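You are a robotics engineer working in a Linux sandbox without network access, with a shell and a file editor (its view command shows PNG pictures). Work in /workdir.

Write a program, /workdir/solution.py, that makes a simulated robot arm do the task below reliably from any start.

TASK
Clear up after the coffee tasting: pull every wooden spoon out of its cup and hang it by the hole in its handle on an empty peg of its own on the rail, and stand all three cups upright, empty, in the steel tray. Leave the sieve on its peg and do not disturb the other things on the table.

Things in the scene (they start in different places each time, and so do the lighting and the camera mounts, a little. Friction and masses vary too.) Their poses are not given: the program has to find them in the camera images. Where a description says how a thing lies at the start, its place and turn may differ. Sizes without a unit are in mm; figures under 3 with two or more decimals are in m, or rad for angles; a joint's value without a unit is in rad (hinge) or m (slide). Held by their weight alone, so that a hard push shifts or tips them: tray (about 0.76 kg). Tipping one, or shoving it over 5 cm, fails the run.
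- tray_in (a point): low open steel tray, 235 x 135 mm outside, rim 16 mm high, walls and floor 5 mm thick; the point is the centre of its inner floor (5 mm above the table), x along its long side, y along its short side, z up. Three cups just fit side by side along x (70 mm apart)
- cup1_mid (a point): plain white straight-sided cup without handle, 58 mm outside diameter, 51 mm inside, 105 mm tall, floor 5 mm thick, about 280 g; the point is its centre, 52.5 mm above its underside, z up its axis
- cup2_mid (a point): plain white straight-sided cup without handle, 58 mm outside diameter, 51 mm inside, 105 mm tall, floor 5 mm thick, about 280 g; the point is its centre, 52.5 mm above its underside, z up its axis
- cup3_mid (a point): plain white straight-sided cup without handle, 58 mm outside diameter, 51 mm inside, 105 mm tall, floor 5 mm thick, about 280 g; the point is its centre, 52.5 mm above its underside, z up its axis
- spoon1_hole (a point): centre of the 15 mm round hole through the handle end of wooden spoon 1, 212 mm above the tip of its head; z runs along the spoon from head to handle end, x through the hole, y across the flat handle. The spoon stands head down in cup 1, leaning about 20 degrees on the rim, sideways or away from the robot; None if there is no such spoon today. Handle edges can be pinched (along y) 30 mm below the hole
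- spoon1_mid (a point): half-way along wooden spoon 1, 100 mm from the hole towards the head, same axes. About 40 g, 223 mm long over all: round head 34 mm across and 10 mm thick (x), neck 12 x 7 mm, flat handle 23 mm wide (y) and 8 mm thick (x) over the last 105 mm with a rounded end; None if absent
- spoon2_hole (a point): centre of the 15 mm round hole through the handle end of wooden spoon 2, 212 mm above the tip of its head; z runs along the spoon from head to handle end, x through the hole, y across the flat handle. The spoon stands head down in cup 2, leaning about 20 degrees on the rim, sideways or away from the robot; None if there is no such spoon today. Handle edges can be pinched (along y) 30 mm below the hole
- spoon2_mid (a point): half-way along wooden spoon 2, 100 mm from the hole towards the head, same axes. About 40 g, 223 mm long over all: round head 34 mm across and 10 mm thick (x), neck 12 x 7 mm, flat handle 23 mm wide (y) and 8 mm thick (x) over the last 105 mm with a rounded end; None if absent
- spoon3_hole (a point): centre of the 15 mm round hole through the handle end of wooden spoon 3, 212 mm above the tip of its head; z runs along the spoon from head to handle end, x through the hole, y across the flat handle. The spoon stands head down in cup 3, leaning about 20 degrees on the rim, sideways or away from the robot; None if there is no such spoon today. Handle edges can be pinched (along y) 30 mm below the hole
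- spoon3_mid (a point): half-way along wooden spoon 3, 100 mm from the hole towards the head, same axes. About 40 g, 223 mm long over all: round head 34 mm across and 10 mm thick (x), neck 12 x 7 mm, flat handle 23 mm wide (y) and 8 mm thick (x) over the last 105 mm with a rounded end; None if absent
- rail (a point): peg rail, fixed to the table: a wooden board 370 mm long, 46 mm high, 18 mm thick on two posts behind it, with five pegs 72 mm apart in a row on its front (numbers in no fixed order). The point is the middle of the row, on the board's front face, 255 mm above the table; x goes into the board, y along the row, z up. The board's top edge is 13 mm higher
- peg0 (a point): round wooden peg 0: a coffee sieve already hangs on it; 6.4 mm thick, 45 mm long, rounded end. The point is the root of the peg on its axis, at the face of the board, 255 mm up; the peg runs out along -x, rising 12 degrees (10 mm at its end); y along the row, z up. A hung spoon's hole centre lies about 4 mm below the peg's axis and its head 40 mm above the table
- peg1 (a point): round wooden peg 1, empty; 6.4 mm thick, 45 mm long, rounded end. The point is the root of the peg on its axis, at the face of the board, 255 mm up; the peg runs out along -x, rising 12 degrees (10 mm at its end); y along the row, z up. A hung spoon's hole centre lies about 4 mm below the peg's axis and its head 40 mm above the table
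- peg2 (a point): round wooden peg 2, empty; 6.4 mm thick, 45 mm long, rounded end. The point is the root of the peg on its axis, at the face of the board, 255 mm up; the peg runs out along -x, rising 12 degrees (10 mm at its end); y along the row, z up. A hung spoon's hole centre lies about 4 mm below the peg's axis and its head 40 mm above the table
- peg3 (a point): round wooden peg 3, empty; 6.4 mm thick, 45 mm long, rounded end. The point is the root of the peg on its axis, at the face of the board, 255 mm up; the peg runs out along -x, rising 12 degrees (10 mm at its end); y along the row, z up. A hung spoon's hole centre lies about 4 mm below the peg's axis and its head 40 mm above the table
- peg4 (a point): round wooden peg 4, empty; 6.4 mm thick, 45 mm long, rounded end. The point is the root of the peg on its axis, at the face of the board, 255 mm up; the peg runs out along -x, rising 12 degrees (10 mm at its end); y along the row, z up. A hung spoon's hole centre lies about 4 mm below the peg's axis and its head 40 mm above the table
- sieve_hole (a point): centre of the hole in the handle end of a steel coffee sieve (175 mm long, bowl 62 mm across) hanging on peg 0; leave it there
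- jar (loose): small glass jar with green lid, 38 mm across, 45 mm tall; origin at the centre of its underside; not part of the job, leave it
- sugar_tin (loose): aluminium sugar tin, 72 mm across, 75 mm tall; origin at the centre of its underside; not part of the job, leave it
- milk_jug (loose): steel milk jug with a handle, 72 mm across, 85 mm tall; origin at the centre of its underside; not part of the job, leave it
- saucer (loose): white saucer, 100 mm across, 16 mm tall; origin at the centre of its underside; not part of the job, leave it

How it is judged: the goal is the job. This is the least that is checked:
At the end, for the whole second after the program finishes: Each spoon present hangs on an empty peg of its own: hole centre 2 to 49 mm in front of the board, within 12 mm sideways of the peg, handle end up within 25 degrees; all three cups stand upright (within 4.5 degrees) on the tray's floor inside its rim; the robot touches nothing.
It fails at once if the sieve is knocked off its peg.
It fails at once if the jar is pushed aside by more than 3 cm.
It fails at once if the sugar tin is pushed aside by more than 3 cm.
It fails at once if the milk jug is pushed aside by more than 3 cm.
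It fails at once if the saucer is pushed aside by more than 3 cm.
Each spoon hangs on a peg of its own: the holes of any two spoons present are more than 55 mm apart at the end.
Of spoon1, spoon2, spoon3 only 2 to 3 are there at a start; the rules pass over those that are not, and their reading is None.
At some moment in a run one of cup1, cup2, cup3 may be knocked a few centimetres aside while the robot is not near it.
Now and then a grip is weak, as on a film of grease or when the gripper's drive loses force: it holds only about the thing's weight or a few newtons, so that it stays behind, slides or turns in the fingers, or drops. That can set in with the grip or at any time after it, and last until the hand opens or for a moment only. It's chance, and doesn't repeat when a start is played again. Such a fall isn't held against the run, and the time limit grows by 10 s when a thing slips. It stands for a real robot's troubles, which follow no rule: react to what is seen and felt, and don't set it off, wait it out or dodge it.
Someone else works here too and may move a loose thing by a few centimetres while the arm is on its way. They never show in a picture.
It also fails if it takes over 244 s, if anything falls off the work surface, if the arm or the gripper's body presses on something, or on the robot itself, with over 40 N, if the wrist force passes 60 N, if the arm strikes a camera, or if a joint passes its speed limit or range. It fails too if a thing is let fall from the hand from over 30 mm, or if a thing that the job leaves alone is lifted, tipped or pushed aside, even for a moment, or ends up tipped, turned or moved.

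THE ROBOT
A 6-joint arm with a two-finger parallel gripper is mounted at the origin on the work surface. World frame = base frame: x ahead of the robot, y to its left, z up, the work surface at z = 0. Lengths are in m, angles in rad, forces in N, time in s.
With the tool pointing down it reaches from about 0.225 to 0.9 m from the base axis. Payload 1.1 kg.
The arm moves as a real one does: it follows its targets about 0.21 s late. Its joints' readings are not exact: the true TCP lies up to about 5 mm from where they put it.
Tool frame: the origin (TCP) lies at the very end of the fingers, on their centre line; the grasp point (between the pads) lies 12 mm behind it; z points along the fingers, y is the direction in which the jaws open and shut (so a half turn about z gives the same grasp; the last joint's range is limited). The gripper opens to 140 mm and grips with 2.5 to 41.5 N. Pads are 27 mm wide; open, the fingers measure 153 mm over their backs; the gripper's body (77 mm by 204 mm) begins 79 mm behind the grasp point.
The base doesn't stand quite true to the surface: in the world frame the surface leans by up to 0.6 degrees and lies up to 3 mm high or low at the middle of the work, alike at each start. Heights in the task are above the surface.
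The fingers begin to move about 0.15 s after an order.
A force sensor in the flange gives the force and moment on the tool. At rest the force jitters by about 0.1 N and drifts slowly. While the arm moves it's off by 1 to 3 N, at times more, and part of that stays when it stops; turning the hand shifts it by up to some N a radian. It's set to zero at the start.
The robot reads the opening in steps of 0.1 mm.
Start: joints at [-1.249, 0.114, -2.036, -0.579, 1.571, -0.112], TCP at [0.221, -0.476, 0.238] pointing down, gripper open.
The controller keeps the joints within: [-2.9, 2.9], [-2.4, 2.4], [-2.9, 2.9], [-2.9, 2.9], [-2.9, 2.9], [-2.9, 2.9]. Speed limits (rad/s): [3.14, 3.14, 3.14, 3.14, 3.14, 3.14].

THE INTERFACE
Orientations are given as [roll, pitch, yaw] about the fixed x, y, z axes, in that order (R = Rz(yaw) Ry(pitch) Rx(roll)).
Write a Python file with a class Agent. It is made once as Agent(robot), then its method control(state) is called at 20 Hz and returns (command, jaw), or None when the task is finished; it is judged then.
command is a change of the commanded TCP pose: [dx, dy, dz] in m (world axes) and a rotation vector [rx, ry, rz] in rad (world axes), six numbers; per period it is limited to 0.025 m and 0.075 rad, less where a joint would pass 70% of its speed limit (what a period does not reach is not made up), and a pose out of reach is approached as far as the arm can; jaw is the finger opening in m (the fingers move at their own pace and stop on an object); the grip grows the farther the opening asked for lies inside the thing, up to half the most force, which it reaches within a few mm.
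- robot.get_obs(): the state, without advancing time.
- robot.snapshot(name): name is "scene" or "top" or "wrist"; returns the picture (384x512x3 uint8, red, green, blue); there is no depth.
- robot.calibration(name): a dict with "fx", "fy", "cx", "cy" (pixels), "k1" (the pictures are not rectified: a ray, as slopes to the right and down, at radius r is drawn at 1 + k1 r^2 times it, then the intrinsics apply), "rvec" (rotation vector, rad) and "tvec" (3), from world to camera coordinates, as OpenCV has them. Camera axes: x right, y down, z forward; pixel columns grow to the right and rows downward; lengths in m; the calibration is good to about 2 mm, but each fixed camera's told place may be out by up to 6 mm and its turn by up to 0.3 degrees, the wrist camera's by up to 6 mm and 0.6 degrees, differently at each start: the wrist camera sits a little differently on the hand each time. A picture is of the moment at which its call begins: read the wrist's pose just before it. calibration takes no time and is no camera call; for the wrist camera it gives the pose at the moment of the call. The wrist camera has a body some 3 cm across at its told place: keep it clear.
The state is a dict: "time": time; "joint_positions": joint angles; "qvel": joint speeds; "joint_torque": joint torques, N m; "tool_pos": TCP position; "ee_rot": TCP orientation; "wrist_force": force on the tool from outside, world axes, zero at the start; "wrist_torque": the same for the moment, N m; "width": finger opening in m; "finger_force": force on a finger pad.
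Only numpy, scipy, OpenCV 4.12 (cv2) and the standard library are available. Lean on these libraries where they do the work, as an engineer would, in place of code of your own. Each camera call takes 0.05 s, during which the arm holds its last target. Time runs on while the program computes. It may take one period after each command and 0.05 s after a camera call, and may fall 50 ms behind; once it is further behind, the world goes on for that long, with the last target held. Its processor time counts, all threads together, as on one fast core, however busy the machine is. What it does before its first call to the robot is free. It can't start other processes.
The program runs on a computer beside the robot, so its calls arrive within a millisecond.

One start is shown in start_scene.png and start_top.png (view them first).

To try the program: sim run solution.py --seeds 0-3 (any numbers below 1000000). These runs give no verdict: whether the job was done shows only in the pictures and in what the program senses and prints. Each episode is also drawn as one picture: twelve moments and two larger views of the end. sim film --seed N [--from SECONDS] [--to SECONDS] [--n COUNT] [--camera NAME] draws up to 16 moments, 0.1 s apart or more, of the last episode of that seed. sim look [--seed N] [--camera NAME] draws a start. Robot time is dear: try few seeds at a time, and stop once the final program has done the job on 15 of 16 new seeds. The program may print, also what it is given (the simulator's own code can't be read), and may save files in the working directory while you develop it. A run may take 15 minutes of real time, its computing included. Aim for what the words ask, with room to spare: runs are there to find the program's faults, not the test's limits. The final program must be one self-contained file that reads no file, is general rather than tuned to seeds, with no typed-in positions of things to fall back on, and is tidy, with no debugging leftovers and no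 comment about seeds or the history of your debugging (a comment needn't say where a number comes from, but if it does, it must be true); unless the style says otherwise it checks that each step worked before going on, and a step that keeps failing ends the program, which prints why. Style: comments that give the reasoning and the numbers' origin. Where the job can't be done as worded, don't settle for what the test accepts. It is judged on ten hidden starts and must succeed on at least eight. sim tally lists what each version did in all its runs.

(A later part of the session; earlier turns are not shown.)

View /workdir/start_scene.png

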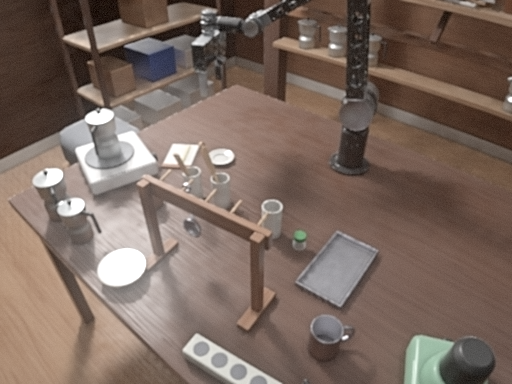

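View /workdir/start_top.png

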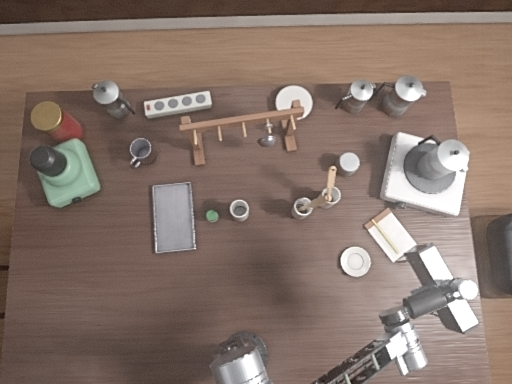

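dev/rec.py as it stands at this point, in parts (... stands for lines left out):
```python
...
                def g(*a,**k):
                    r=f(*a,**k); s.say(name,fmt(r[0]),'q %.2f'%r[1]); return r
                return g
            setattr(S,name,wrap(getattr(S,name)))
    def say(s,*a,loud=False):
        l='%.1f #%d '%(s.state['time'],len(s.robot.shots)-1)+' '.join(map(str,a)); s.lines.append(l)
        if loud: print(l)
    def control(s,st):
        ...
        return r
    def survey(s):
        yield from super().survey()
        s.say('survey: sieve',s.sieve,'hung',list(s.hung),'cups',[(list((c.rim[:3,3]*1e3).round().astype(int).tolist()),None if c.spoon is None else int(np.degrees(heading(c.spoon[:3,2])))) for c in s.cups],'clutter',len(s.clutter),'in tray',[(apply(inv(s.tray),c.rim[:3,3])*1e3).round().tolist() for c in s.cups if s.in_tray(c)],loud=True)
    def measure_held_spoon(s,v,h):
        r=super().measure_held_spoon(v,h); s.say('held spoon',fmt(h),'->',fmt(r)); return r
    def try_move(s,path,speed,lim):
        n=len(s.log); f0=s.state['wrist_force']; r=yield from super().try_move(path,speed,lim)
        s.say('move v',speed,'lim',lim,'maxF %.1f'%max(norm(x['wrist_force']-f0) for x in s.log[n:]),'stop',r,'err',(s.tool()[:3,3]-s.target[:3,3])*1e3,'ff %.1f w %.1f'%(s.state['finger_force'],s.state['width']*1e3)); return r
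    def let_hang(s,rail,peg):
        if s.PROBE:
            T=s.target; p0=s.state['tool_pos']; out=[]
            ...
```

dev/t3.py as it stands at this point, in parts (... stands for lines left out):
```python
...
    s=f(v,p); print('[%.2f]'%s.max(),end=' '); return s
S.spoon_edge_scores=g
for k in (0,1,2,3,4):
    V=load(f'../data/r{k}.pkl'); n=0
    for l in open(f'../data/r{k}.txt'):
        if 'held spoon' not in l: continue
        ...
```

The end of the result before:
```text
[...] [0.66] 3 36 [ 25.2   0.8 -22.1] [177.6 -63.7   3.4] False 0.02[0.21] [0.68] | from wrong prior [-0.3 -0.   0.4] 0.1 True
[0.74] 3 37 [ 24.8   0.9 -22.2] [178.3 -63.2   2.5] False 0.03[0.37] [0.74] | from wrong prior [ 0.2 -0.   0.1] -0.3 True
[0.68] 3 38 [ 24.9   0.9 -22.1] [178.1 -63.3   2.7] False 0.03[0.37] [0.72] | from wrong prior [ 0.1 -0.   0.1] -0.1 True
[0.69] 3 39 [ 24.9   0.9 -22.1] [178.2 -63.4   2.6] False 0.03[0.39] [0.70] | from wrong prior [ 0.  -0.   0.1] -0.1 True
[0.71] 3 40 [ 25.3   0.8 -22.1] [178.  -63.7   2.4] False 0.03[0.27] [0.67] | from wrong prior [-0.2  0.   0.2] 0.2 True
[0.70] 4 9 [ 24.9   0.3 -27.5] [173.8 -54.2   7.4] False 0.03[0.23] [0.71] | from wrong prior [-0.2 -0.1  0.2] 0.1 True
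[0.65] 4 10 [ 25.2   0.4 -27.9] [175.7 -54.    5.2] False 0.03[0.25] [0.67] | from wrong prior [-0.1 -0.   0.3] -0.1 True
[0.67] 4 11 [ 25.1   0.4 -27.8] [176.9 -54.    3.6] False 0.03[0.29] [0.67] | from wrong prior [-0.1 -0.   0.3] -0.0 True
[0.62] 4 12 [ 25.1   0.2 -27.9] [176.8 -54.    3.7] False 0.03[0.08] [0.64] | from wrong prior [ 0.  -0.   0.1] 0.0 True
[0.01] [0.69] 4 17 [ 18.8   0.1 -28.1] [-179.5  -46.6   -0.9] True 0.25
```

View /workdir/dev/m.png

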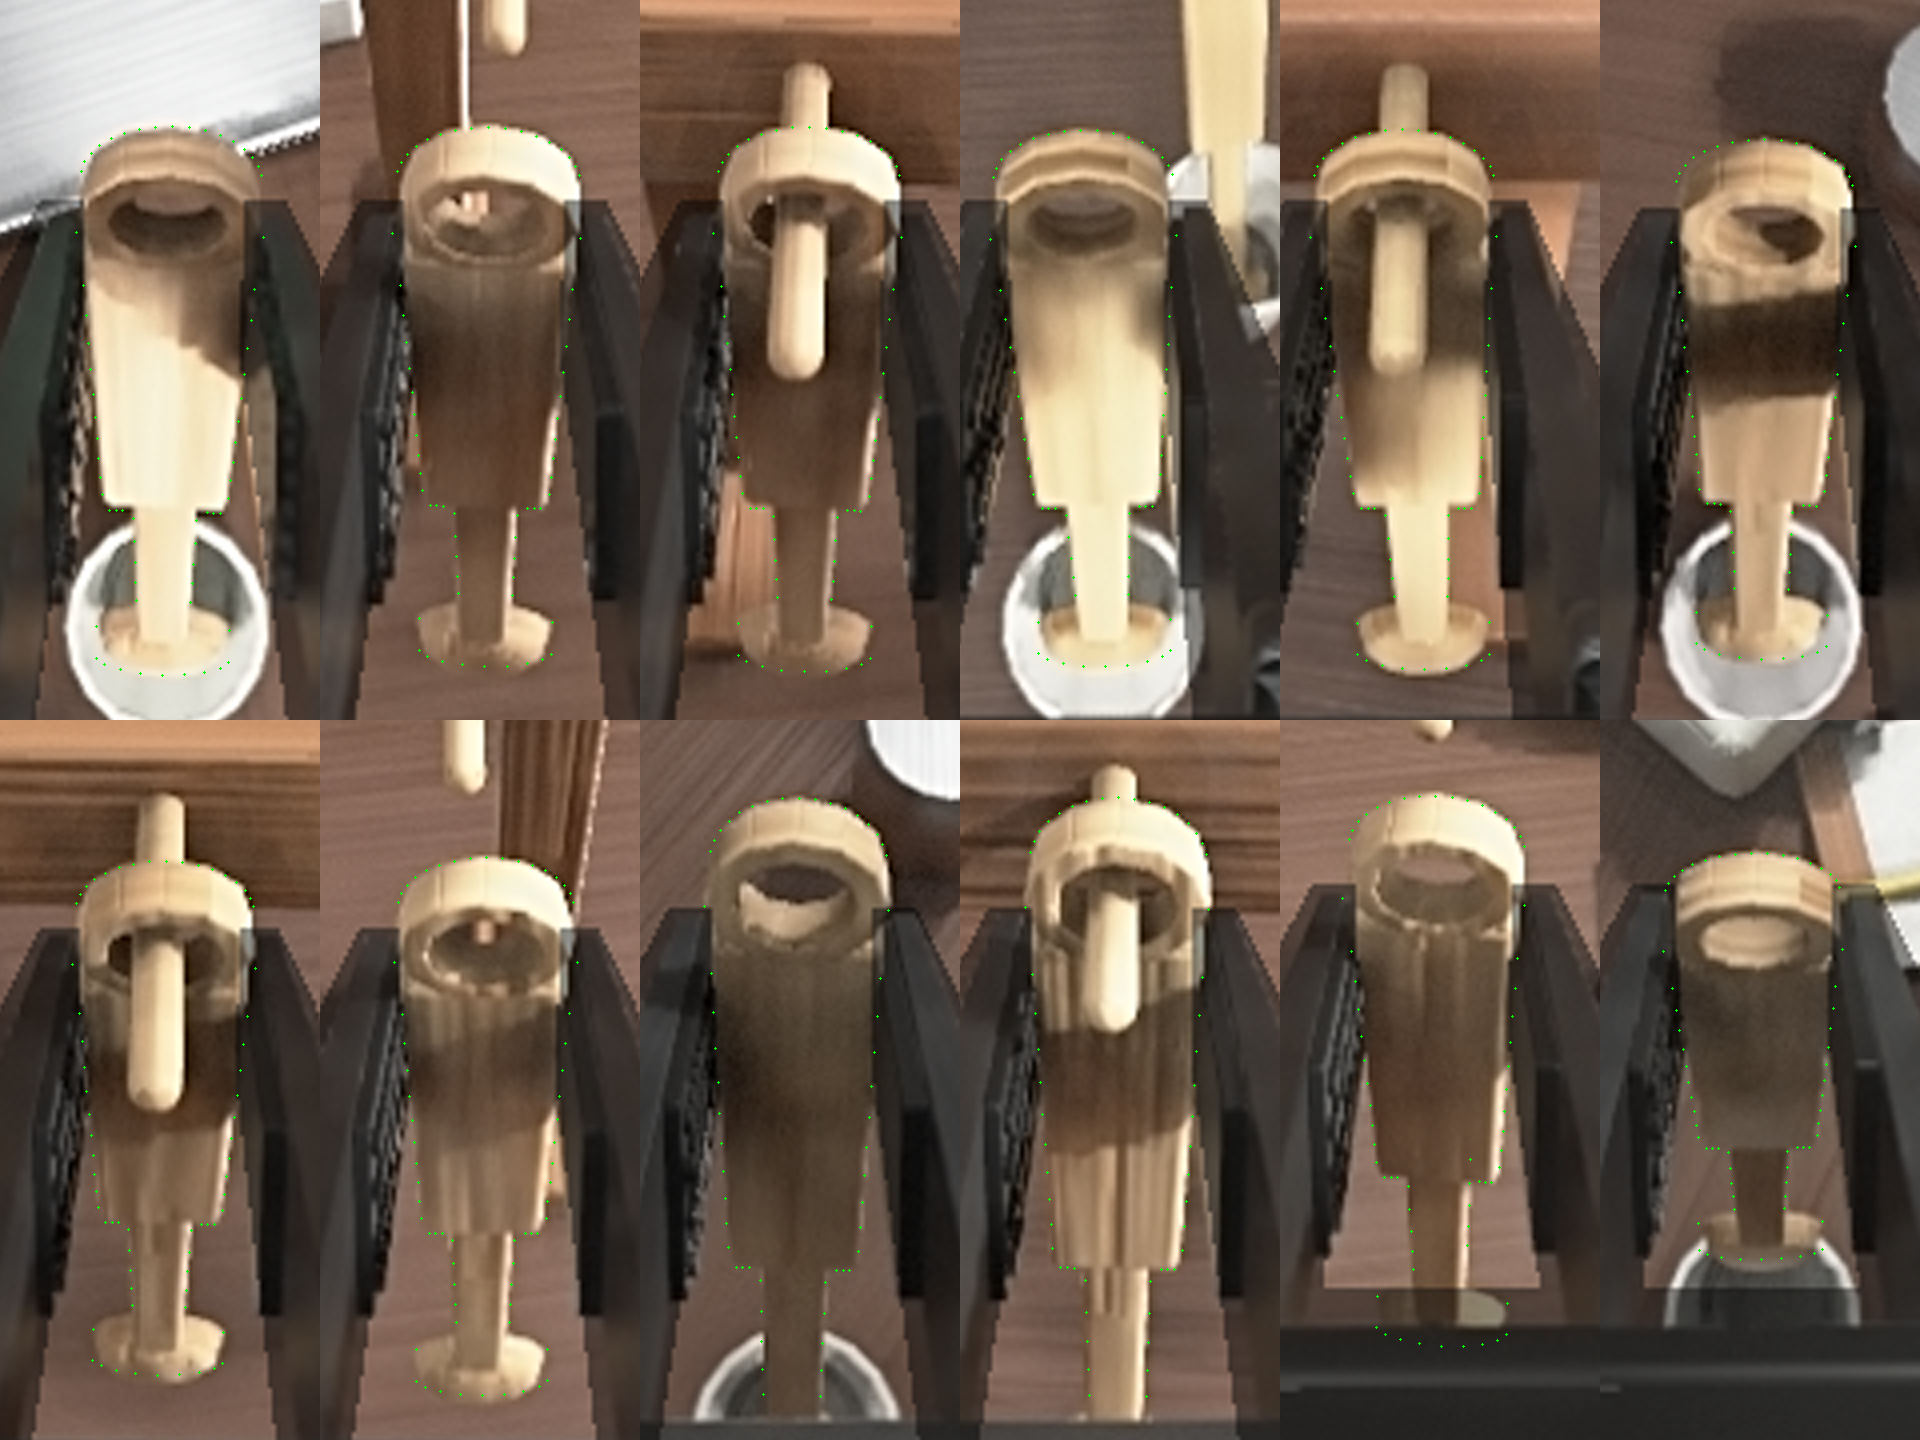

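```bash
cd /workdir/dev; python3 - <<'E'
from ed import Ed
e=Ed(); rep=e.rep
e.between("def best_spoon(","SPOON_SEEN =",'''def best_spoon(views, candidates, whole=False):
    """The candidate pose whose handle (or whole length) is most yellow against its surroundings, and by how much."""
    candidates = np.array(candidates)
    inside = [(0, y, z) for y in (-0.007, 0.007) for z in np.linspace(-0.088, -0.012, 7)] + [(0, 0, 0.009)] * 3
    axis, beyond = [(0, 0, z) for z in np.linspace(-0.075, 0, 5)], [(0, 0, 0.026)] * 3
    if whole:
        inside += [(0, 0, z) for z in np.linspace(-0.17, -0.11, 4)] + [HEAD + y * EY for y in (-0.01, 0, 0.01)] * 2
        axis, beyond = axis + [(0, 0, -0.11), (0, 0, -0.15)], beyond + [(0, 0, -0.225)] * 3
    inside, axis, beyond = (apply(candidates, points) for points in (inside, axis, beyond))

    def points_for(view):
        side = 0.019 * unit(np.cross(candidates[:, None, :3, 2], axis - view.pose[:3, 3]))
        return np.concatenate([inside, axis + side, axis - side, beyond], axis=1)

    wood = mean_at(views, points_for, lambda c: np.clip(c[..., YELLOW], 0, 12), 1)
    score = wood[:, :inside.shape[1]].mean(axis=1) - wood[:, inside.shape[1]:].mean(axis=1)
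    return candidates[score.argmax()], score.max()


''')
rep("mean_at(views, points, lambda c: np.clip(c[..., BROWN], 0, 1), 1).mean(axis=2).min(axis=1).argmin())","brown.mean(axis=2).min(axis=1).argmin())")
rep("    return int(brown","    brown = mean_at(views, lambda view: points, lambda c: np.clip(c[..., BROWN], 0, 1), 1)\n    return int(brown")
rep("def mean_at(views, points, value_of","def mean_at(views, points_for, value_of")
rep("        pixels = view.project(points)\n        seen","        pixels = view.project(points_for(view))\n        seen")
rep("SPOON_SEEN = 3.5  # of best_spoon's score","SPOON_SEEN = 4  # best_spoon scores 6 to 12 on a spoon, and under 3 on an empty cup or peg")
rep('''def find_clutter(''','''def find_lying_spoon(views, table):
    """Rough pose of a spoon that lies on the table (x down), or None."""
    cell = 0.003

    def shape(x, y):  # x runs from the head to the hole, and is 0 at mid length
        return np.min([box_shape(0.052, 0.0115)(x - 0.059, y), box_shape(0.09, 0.006)(x, y),
                       np.hypot(x + 0.095, y) - HEAD_RADIUS], axis=0)

    plan, _ = mean_plan(views, lambda c: np.clip(c[..., YELLOW], 0, 10), table + 0.006, cell)
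    middle, score = match_shape(plan, cell, shape, 0.112, 0.015, radians(np.arange(0, 360, 6)))
    return middle @ frame((0.1, 0, table + 0.004), np.pi / 2 * EY) if score > 3 else None


def fit_lying_spoon(views, rough, table):
    """Pose of a fallen spoon near a rough one, or None.  Either end may rest on something."""
    flat = frame((*apply(rough, -0.1 * EZ)[:2], table + 0.004), heading(rough[:3, 2]) * EZ) @ frame(rotvec=np.pi / 2 * EY)
    props = np.array([frame(-(0.1 * abs(np.sin(a)) + up) * EX, a * EY) @ frame(0.1 * EZ)
                      for a in radians([0, -4, 4, -9, 9, -15, 15, -22, 22, -30, 30]) for up in (0, 0.012)])
    shifts = np.array([frame((0, y, z), turn * EX) for y in np.arange(-0.012, 0.0121, 0.004)
                       for z in np.arange(-0.018, 0.0181, 0.006) for turn in radians([0, -3, 3, -6, 6])])
    spoon, score = best_spoon(views, (flat @ shifts[:, None] @ props).reshape(-1, 4, 4), whole=True)
    if score < SPOON_SEEN:
        return None
    return fit(views, SPOON_OUTLINE, wood_edge, spoon, (0.002, 0.005, 0.005, 0.05, 0.03, 0.03), (6, 3, 1.5), swell=0.7)[0]


def find_clutter(''')
rep("self.state[\"finger_force\"] < 8:  # a sound grip has 20 N","self.state[\"finger_force\"] < 16:  # a sound grip has 20.7 N")
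rep("self.cups, self.hung = [], {}","self.cups, self.hung, self.fallen = [], {}, None")
rep('''                    yield from self.hang_spoons()
                    yield from self.stow_cups()
''','''                    yield from self.hang_standing_spoons()
                    yield from self.hang_fallen_spoon()
                    yield from self.stow_cups()
''')
rep("sum(self.slot_of(cup) is not None for cup in self.cups)\n","sum(self.stands_in_tray(cup) for cup in self.cups)\n")
rep("cup.spoon is None and self.slot_of(cup) is not None for cup in self.cups))","cup.spoon is None and self.stands_in_tray(cup) for cup in self.cups))")
rep('''                    raise GiveUp("five tries in a row have brought no progress")''','''                    raise GiveUp(f"five tries in a row have brought no progress; {self.summary()}")''')
rep('''s: {len(self.hung)} spoons hang, 3 cups stand in the tray.")''','''s: {self.summary()}.")''')
rep('''    def finished(self):''','''    def summary(self):
        return (f"{len(self.hung)} of {self.spoon_count} spoons hang, {len(self.cups)} cups stand, "
                f"{sum(self.stands_in_tray(cup) for cup in self.cups)} of them in the tray")

    def finished(self):''')
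e.between("        self.spoon_count = max(","        # What is known",'''        located = len(self.hung) + sum(cup.spoon is not None for cup in self.cups)
        self.spoon_count, self.fallen = max(self.spoon_count or 2, located), None
        if located < self.spoon_count:
            self.find_fallen_spoon(views + fixed[:1])
''')
rep('''        self.clutter = clutter[~known]
''','''        if self.fallen is not None:
            known |= box_shape(0.025, 0.125)(*apply(inv(self.fallen @ frame(-0.1 * EZ)), clutter[:, :3]).T[1:]) < 0
        self.clutter = clutter[~known]

    def find_fallen_spoon(self, views):
        views = [view.without([cup.rim for cup in self.cups]) for view in views]
        for view in views:  # the board and the hung spoons hide the table, and are wood themselves
            view.hide(apply(self.rail, list(itertools.product((-0.003, 0.021), (-0.19, 0.19), (-0.036, 0.016)))))
            for spoon in self.hung.values():
                view.hide(apply(spoon, list(itertools.product((-0.008, 0.008), (-0.02, 0.02), (-0.215, 0.015)))))
        rough = find_lying_spoon(views, self.table())
        self.fallen = None if rough is None else fit_lying_spoon(views, rough, self.table())
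''')
e.between("        tray, quality = fit_tray(views, find_tray","    def measure_cup(",'''        # A search can be misled when both ends are hidden, so the last place is always tried too.
        kept, kept_quality = fit_tray(views, self.tray)
        moved, moved_quality = fit_tray(views, find_tray(views, self.tray))
        if max(kept_quality, moved_quality) < 0.45:
            raise Setback("the tray was not recognised")
        self.tray = moved if moved_quality > kept_quality + 0.05 else kept

    def stands_in_tray(self, cup):
        place = apply(inv(self.tray), cup.rim[:3, 3])
        return bool(np.all(abs(place[:2]) < TRAY_HALF[:2] - TRAY_WALL - CUP_RADIUS - 0.002) and lean(cup.rim) < 0.01)

''')
rep("other is not cup and self.in_tray(other)]","other is not cup and self.stands_in_tray(other)]")
rep("+ list(self.hung.values())\n","+ list(self.hung.values())\n        spoons += [self.fallen] * (self.fallen is not None)\n")
e.between("    def hang_spoons(","    @staticmethod\n    def on_peg",'''    @staticmethod
    def spoon_grip(angle, twist=0, along=-0.03):
        """Tool pose in the spoon's frame: pinching the edges at an angle to the handle (the faces, if twisted by 90)."""
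        return pointing_down(along * EZ, radians(twist), radians(angle)) @ GRASP_POINT

    def close_in(self, spoon, grip, measure):
        """Look at a spoon from the side and from 8 cm behind the grip; returns measure(views)."""
        self.jaw = self.SPOON_OPENING
        standoff, obstacles = spoon @ grip @ frame(-0.08 * EZ), self.obstacles()
        sides = [raised(standoff @ frame(y * EY), 0.05) for y in (-0.07, 0.07)] + [standoff @ frame(-0.05 * EZ)]
        side = max(sides, key=lambda pose: min(clearance([pose, standoff], self.jaw, obstacles), 0.02)
                   - 0.005 * distance(pose, self.target) - 0.005 * (pose is sides[-1]))
        yield from self.travel(side)
        views = [self.look()]
        yield from self.move(standoff, speed=0.2)
        return measure(views + [self.look()])

    SPOON_OPENING = 0.055

    def hang_standing_spoons(self):
        for _ in range(10):
            plans = [(*self.plan_pull(cup, cup.spoon), cup) for cup in self.cups if cup.spoon is not None]
            if not plans:
                return
            # Of those with room, spoons near the rail go first: they would be in the way of hanging.
            room, grip, cup = max(plans, key=lambda plan: (plan[0] > 0.008, apply(inv(self.rail), plan[2].spoon[:3, 3])[0]))
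            if room < 0.008:
                yield from self.turn_spoon(cup)
            elif (yield from self.reach_standing_spoon(cup, grip)):
                yield from self.hang((yield from self.pull_spoon(cup)))
        raise Setback("a spoon does not keep its place")

    @staticmethod
    def way_out(cup, spoon, tool):
        """Along the spoon until its head is on the cup's axis, then straight up, clear of the wall."""
        centred = frame((*(cup.rim[:3, 3] - apply(spoon, HEAD))[:2], 0.04)) @ tool
        return [centred, raised(centred, 0.085)]

    def plan_pull(self, cup, spoon):
        """(room, grip) of the best way to pull a spoon out.

        The hand comes from the side that the spoon leans away from, at about 55 degrees to the
        handle.  That keeps it off the rail, and lets the camera see hole and peg when hanging.
        """
        obstacles, options = self.obstacles(cup.spoon), []
        for twist, angle in itertools.product((0, -12, 12), (55, 62, 48, 68)):
            grip = self.spoon_grip(angle, twist)
            tool = spoon @ grip
            room = clearance([tool @ frame(-0.08 * EZ), tool, *self.way_out(cup, spoon, tool)], self.SPOON_OPENING, obstacles)
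            options.append((min(room, 0.018) - 0.0003 * (abs(angle - 55) + abs(twist)), room, grip))
            if room > 0.018:
                break
        return max(options, key=lambda option: (option[1] > 0.008, option[0]))[1:]

    def reach_standing_spoon(self, cup, grip):
        """Bring the open fingers round a spoon; False if it has been moved, which calls for a new plan."""
        def measure(views):
            self.measure_cup(views[1:], cup)
            spoon = find_standing_spoon(views[1:], cup.rim)
            if spoon is None:
                raise Setback("a spoon is not in its cup")
            if distance(spoon, cup.spoon) > 0.012:
                return spoon
            cup.rim, _ = fit_rim(views, cup.rim)
            return fit_standing_spoon(views, spoon, cup.rim)[0]

        expected = cup.spoon
        cup.spoon = yield from self.close_in(expected, grip, measure)
        if distance(cup.spoon, expected) > 0.012:
            return False
        tool = cup.spoon @ grip
        yield from self.move(tool @ frame(-0.05 * EZ), tool, speed=0.1, force_limit=10)
        return True

    def pinch(self, spoon):
        """Grip a handle that should be between the fingers; returns its pose in the tool frame."""
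        # From so near, its place across the line of sight is exact; depth and slope stay as found.
        view = self.look()
        sight = abs(unit(apply(inv(spoon), view.pose[:3, 3])))
        sigma = (FIXED, 0.003, 0.003) if sight[0] > sight[2] else (0.003, 0.003, FIXED)
        seen, quality = fit([view], HANDLE_OUTLINE, wood_edge, spoon, (*sigma, 0.01, 0.003, 0.05), (6, 3, 1.5), swell=0.7)
        if quality < 0.35 or distance(seen, spoon) > 0.007:
            raise Setback("the spoon is not between the fingers")
        yield from self.grip(HANDLE_WIDTH)
        held = inv(view.hand) @ seen
        return frame(-apply(held, -0.03 * EZ)[1] * EY) @ held  # the fingers have centred it

    def pull_spoon(self, cup):
        """Take the spoon out of its cup; returns its pose in the tool frame."""
        held, tool = (yield from self.pinch(cup.spoon)), self.target
        try:
            yield from self.move(*self.way_out(cup, cup.spoon, tool), speed=0.1, force_limit=12)
            held, slipped = measure_held_spoon(self.look(), held)
            if slipped:
                raise Slip("the spoon slides in the fingers")
        except Setback:
            if self.held_width:
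                yield from self.put_back(cup, tool, held)
            raise
        cup.spoon, self.mind_force = None, False  # from here on the peg is the nearest safe place
        return held

    def put_back(self, cup, tool, held):
        """Lower a spoon into its cup again, to the tool pose in which it was taken."""
        self.held_width = None
        yield from self.halt()
        way = [tool]
        if self.target[2, 3] > tool[2, 3] + 0.04:
            centred = frame((*(cup.rim[:3, 3] - apply(self.target @ held, HEAD))[:2], 0)) @ self.target
            way = [centred, raised(centred, tool[2, 3] + 0.04 - centred[2, 3]), tool]
        yield from self.try_move(way, 0.05, 6)

    def turn_spoon(self, cup):
        """Swing a spoon round in its cup, to a side from which it can be pulled out."""
        def swung(pose, angle):
            return cup.rim @ frame(rotvec=angle * EZ) @ inv(cup.rim) @ pose

        def swing(grip, angle):
            # Raised 3 mm and 5 degrees more upright about its middle in the cup, it is clear of the wall.
            pivot = frame(apply(cup.spoon, -0.15 * EZ))
            free = raised(pivot @ frame(rotvec=radians(5) * unit(np.cross(cup.spoon[:3, 2], EZ))) @ inv(pivot), 0.003)
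            tool = cup.spoon @ grip
            return [*(swung(free @ tool, part) for part in np.linspace(0, angle, 5)), swung(tool, angle)]

        obstacles, options = self.obstacles(cup.spoon), []
        grips = [self.spoon_grip(angle, twist) for twist in (90, -90) for angle in (50, 25)]
        for angle in radians([30, -30, 55, -55, 80, -80, 110, -110]):
            pull = self.plan_pull(cup, swung(cup.spoon, angle))[0]
            for grip in grips * int(pull > 0.012):
                way = swing(grip, angle)
                room = clearance([cup.spoon @ grip @ frame(-0.08 * EZ), cup.spoon @ grip, *way, way[-1] @ frame(-0.06 * EZ)],
                                 self.SPOON_OPENING, obstacles)
                options.append((min(room, pull, 0.02), grip, angle))
            if options and max(option[0] for option in options) > 0.016:
                break
        room, grip, angle = max(options, key=lambda option: option[0], default=(0, None, 0))
        if room < 0.004:
            raise Setback("there is no room to grasp a spoon")
        if (yield from self.reach_standing_spoon(cup, grip)):
            yield from self.grip(0.008)
            yield from self.move(*swing(grip, angle), speed=0.08, force_limit=15)
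            cup.spoon = swung(cup.spoon, angle)
            yield from self.withdraw()

    def lying_grip(self, angle, along, flipped=False):
        """Grip on a lying spoon, with the finger tips' lower corner at the table."""
        grip = self.spoon_grip(angle, along=along)
        if flipped:
            grip = grip @ frame(rotvec=np.pi * EZ)
        corner = grip[0, 3] + 0.0135 * abs(grip[0, 0])
        return frame((0.0035 - corner) * EX) @ grip

    def lying_options(self, spoon, grips, obstacles):
        """(room, grip) of the grips that are possible, the roomiest first."""
        options = [(clearance([spoon @ grip @ frame(-0.08 * EZ), spoon @ grip, raised(spoon @ grip, 0.02)],
                              self.SPOON_OPENING, obstacles), grip) for grip in grips]
        return sorted((option for option in options if option[0] > 0.004), key=lambda option: -min(option[0], 0.012))

    def reach_fallen_spoon(self, grip):
        spoon = yield from self.close_in(self.fallen, grip, lambda views: fit_lying_spoon(views, self.fallen, self.table()))
        if spoon is None:
            raise Setback("the fallen spoon is not where it seemed to be")
        self.fallen, tool = spoon, spoon @ grip
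        yield from self.move(tool @ frame(-0.05 * EZ), raised(tool, 0.007), speed=0.08, force_limit=9)
        # The handle is only 8 mm thick: feel for the table, which halts the fingers just off it.
        yield from self.try_move([raised(tool, -0.005)], 0.01, 5)

    def hang_fallen_spoon(self):
        """Hang a spoon that lies on the table, first dragging it into the open if need be."""
        # The fingers must be near square to the table; 80 degrees to the handle still allows hanging.
        grips = [self.lying_grip(80, along) for along in (-0.035, -0.055)]
        for _ in range(3):
            if self.fallen is None:
                return
            obstacles = self.obstacles(self.fallen)
            for _, grip in self.lying_options(self.fallen, grips, obstacles):
                if self.plan_hanging(self.fallen @ grip, inv(grip), obstacles)[0] > 0.004:
                    yield from self.reach_fallen_spoon(grip)
                    held = yield from self.pinch(self.fallen)
                    self.fallen = None
                    yield from self.move(raised(self.target, 0.02), speed=0.05)
                    if measure_held_spoon(self.look(), held)[1]:
                        raise Slip("the spoon slides in the fingers")
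                    self.mind_force = False
                    yield from self.hang(held)
                    return
            if not (yield from self.drag_fallen_spoon(grips[0], obstacles)):
                return  # with the cups out of the way there may be room

    def drag_fallen_spoon(self, next_grip, obstacles):
        """Move the spoon, just above the table, to where next_grip has room; False if there is no way."""
        widths = {-0.13: 0.012, -0.16: 0.012, -0.075: HANDLE_WIDTH, HEAD[2]: 2 * HEAD_RADIUS, -0.02: HANDLE_WIDTH}
        grips = {(along, angle, flipped): self.lying_grip(angle, along, flipped)
                 for along in widths for angle in (90, 115, 65) for flipped in (False, True)}
        options = self.lying_options(self.fallen, grips.values(), obstacles)[:4]
        middle = apply(self.fallen, -0.1 * EZ)
        places = [frame((r * np.cos(a), r * np.sin(a), self.table() + 0.004), (a + turn) * EZ) @ frame(0.1 * EX, np.pi / 2 * EY)
                  for r in (0.32, 0.39, 0.46) for a in radians(np.arange(-48, 49, 12)) for turn in radians([60, -60, 100, -100, 130, -130, 0])]
        places.sort(key=lambda place: norm(apply(place, -0.1 * EZ) - middle) - 0.05 * place[:3, 2] @ self.fallen[:3, 2])
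        for place in places if options else []:
            points = apply(inv(self.tray) @ place, np.linspace(HEAD, 0 * EZ, 8))
            if (box_shape(*TRAY_HALF[:2])(*points.T[:2]).min() < 0.04 or box_gap(place[None], SPOON_BOXES, obstacles) < 0.02
                    or clearance([place @ next_grip @ frame(-0.08 * EZ), place @ next_grip], self.SPOON_OPENING, obstacles) < 0.02):
                continue
            for (_, grip), out in itertools.product(options, (0, -0.1, -0.2, 0.1)):  # out: first along its own length
                def way():
                    tool = raised(self.fallen @ grip, 0.02)
                    return [tool, frame(out * self.fallen[:3, 2] * (1, 1, 0)) @ tool, raised(place @ grip, 0.02), raised(place @ grip, 0.003)]
                if clearance(way(), self.SPOON_OPENING, obstacles, inv(grip)) > 0.003:
                    yield from self.reach_fallen_spoon(grip)
                    yield from self.grip(next(widths[key[0]] for key in grips if grips[key] is grip))
                    self.mind_force = False
                    yield from self.move(*way(), speed=0.1, force_limit=18)
                    self.fallen = place
                    yield from self.withdraw()
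                    return True
        return False

''')
e.between('''        The spoon leans half the peg's''',"        yield from self.move(*way, speed=0.25)",'''        The spoon leans half the peg's 12 degrees: the peg goes through nearly square, and the
        head stays well away from the cups.  It leans more if the wrist would else come too low.
        """
        slope = np.clip(np.arccos(-held[2, 2]) - radians(62), radians(6), radians(12))
        return rail @ frame(PEG_ROOTS[peg] + out * PEG_AXIS, slope * EY) @ inv(held)

    def plan_hanging(self, start, held, obstacles):
        """(room, peg, way): the free peg with most room, and the way to the place in front of it."""
        without_rail, options = self.obstacles(self.rail, self.fallen), []
        head_height = apply(start @ held, HEAD)[2] - self.table()
        for peg in set(range(5)) - set(self.hung) - {self.sieve}:
            front, threaded = (self.on_peg(self.rail, peg, out, held) for out in (0.078, 0.024))
            room = clearance([front, threaded], 0.045, without_rail, held)
            for height in (0.14, 0.25):  # of the head: over the cups only, or over the other spoons too
                up = raised(start, max(height - head_height, 0))
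                way = [up, raised(front, height - 0.06), front]
                if head_height < 0.1:  # a spoon from the table swings upright only when it has risen by its length
                    way.insert(1, raised(up, 0.17))
                gap = min(room, clearance([start, *way], HANDLE_WIDTH, obstacles, held))
                options.append((min(gap, 0.02) - 0.03 * height - 0.005 * distance(front, start), gap, peg, way))
        return max(options, key=lambda option: option[0])[1:]

    def hang(self, held):
        room, peg, way = self.plan_hanging(self.target, held, self.obstacles())
        if room < 0:
            raise GiveUp("no free peg can be reached with the spoon")
''')
rep("                held = self.measure_held_spoon(view, held)\n","                held, _ = measure_held_spoon(view, held)\n")
e.between("            if force is None:\n                now =","            yield from self.move(ready, speed=0.04)",'''            if force is None:
                now, _ = measure_held_spoon(self.look(), held)
                if abs(apply(inv(held), now[:3, 3])[0]) < 0.008:
                    break  # the handle has passed the tip by 20 mm without being held back by it
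''')
e.between("    def slot_of(","    def slot_pose(","")
e.between("        while waiting := [cup for cup in self.cups if self.slot_of","    # The pads reach",'''        while not all(self.stands_in_tray(cup) for cup in self.cups):
            # Filling from the robot's end leaves the far end of the tray in view.  A cup that stands
            # between two slots goes first; then the nearest, which clears the way for the rest.
            moves = [(not self.stands_in_tray(cup), distance(cup.rim, self.tray), norm(place[:2, 3]), index, slot)
                     for index, cup in enumerate(self.cups) for slot in SLOTS for place in [self.slot_pose(slot)]
                     if min(distance(cup.rim, self.slot_pose(other)) for other in SLOTS) > 0.008 or not self.stands_in_tray(cup)
                     if all(distance(other.rim, place) > 0.063 for other in self.cups if other is not cup)]
            if not moves:
                raise Setback("the tray has no free place")
            *_, index, slot = min(moves)
            yield from self.stow(self.cups[index], slot)

''')
rep("        if self.slot_of(cup) != slot:\n","        if distance(cup.rim, self.slot_pose(slot)) > 0.012 or not self.stands_in_tray(cup):\n")
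e.save()
e=Ed('rec.py')
e.between("    def measure_held_spoon(","    def try_move","")
e.rep("            setattr(S,name,wrap(getattr(S,name)))\n","            setattr(S,name,wrap(getattr(S,name)))\n        S.measure_held_spoon=wrap(S.measure_held_spoon,'held spoon')\n")
e.rep("if s.in_tray(c)],loud","if s.stands_in_tray(c)],'fallen',None if s.fallen is None else (fmt(s.fallen),int(np.degrees(heading(s.fallen[:3,2])))),loud")
e.rep("    def let_hang(","    def turn_spoon(s,c):\n        s.say('TURN',loud=True); yield from super().turn_spoon(c)\n    def drag_fallen_spoon(s,*a):\n        s.say('DRAG',loud=True); return (yield from super().drag_fallen_spoon(*a))\n    def let_hang(")
e.save()
E
cat > t4.py <<'E'
from off import *
A=S.Agent(None)
# lying spoon scores with / without a spoon
ms=S.match_shape
def g(*a,**k):
    r=ms(*a,**k); print('   match',fmt(r[0]),'%.2f'%r[1]); return r
bs=S.best_spoon
def h(*a,**k):
    r=bs(*a,**k); print('   best %.1f'%r[1],end=''); return r
S.best_spoon=h
for k,i0 in ((4,18),(1,58),(2,38),(3,57)):
    V=load(f'../data/r{k}.pkl'); W=V[i0:i0+4]; A.rail,_=fit_rail(V[2:6],find_rail(V[0])); A.sieve=find_sieve(V[2:6],A.rail)
    print(k,'first'); A.cups=[Cup(r,find_standing_spoon(V[2:6],r)) for r in find_cups(V[2:6],A.table())]
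    print('\n later');A.cups=[Cup(r,find_standing_spoon(W,r)) for r in find_cups(W,A.table())]
    A.hung={p:s for p in range(5) if (s:=find_hung_spoon(W,A.rail,p)) is not None}; print(A.hung.keys())
    S.match_shape=g; t=time.time(); A.find_fallen_spoon(W+[V[i0+4]]); S.match_shape=ms; print(time.time()-t,None if A.fallen is None else fmt(A.fallen))
# held cups
import re
ims=[]
for k in (1,2,3):
    V=load(f'../data/r{k}.pkl'); prev=None
    for i,v in enumerate(V):
        if v.hand is not None and .055<v.opening<.06:
            tilt=np.arccos(-v.hand[2,2]); pr=v.hand@inv(pointing_down(-.018*EZ,0,tilt)@GRASP_POINT)
            res=[fit_rim([v],pr,.01,start=raised(pr,-d)) for d in (0,.012,.024)]
            print(k,i,*['%s %.2f'%((r[:3,3]-pr[:3,3])*1e3,q) for r,q in res])
            r,q=max(res,key=lambda x:x[1])
            if q<.66:
                c=((v.project(r[:3,3]))*3).astype(int); im=overlay(v,apply(r,circle(RIM_RADIUS,48)[0]),3); ims.append(im[c[1]-190:c[1]+190,c[0]-190:c[0]+190])
sheet(ims[:10],5)
E
python3 t4.py
```

View /workdir/dev/m.png

```text
4 first
   best 10.7   best 7.5   best 1.0
 later
   best 1.5   best 1.1   best 0.9   best 1.7   best 6.9   best 2.6   best 1.8   best 2.6dict_keys([1])
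   match [ 304. -162.    0.] [  0.   0. -78.] 6.16
   best 9.12.3505592346191406 [ 319.1 -260.2    2.3] [-167.7   88.5  111.6]
1 first
   best 11.0   best 11.5   best 11.8
 later
   best 0.9   best 1.2   best 0.9   best 5.3   best 1.6   best 5.3   best 5.2   best 0.8dict_keys([0, 2, 3])
Traceback (most recent call last):
  File "/workdir/dev/t4.py", line 16, in <module>
    S.match_shape=g; t=time.time(); A.find_fallen_spoon(W+[V[i0+4]]); S.match_shape=ms; print(time.time()-t,None if A.fallen is None else fmt(A.fallen))
                                                           ~^^^^^^
IndexError: list index out of range
```

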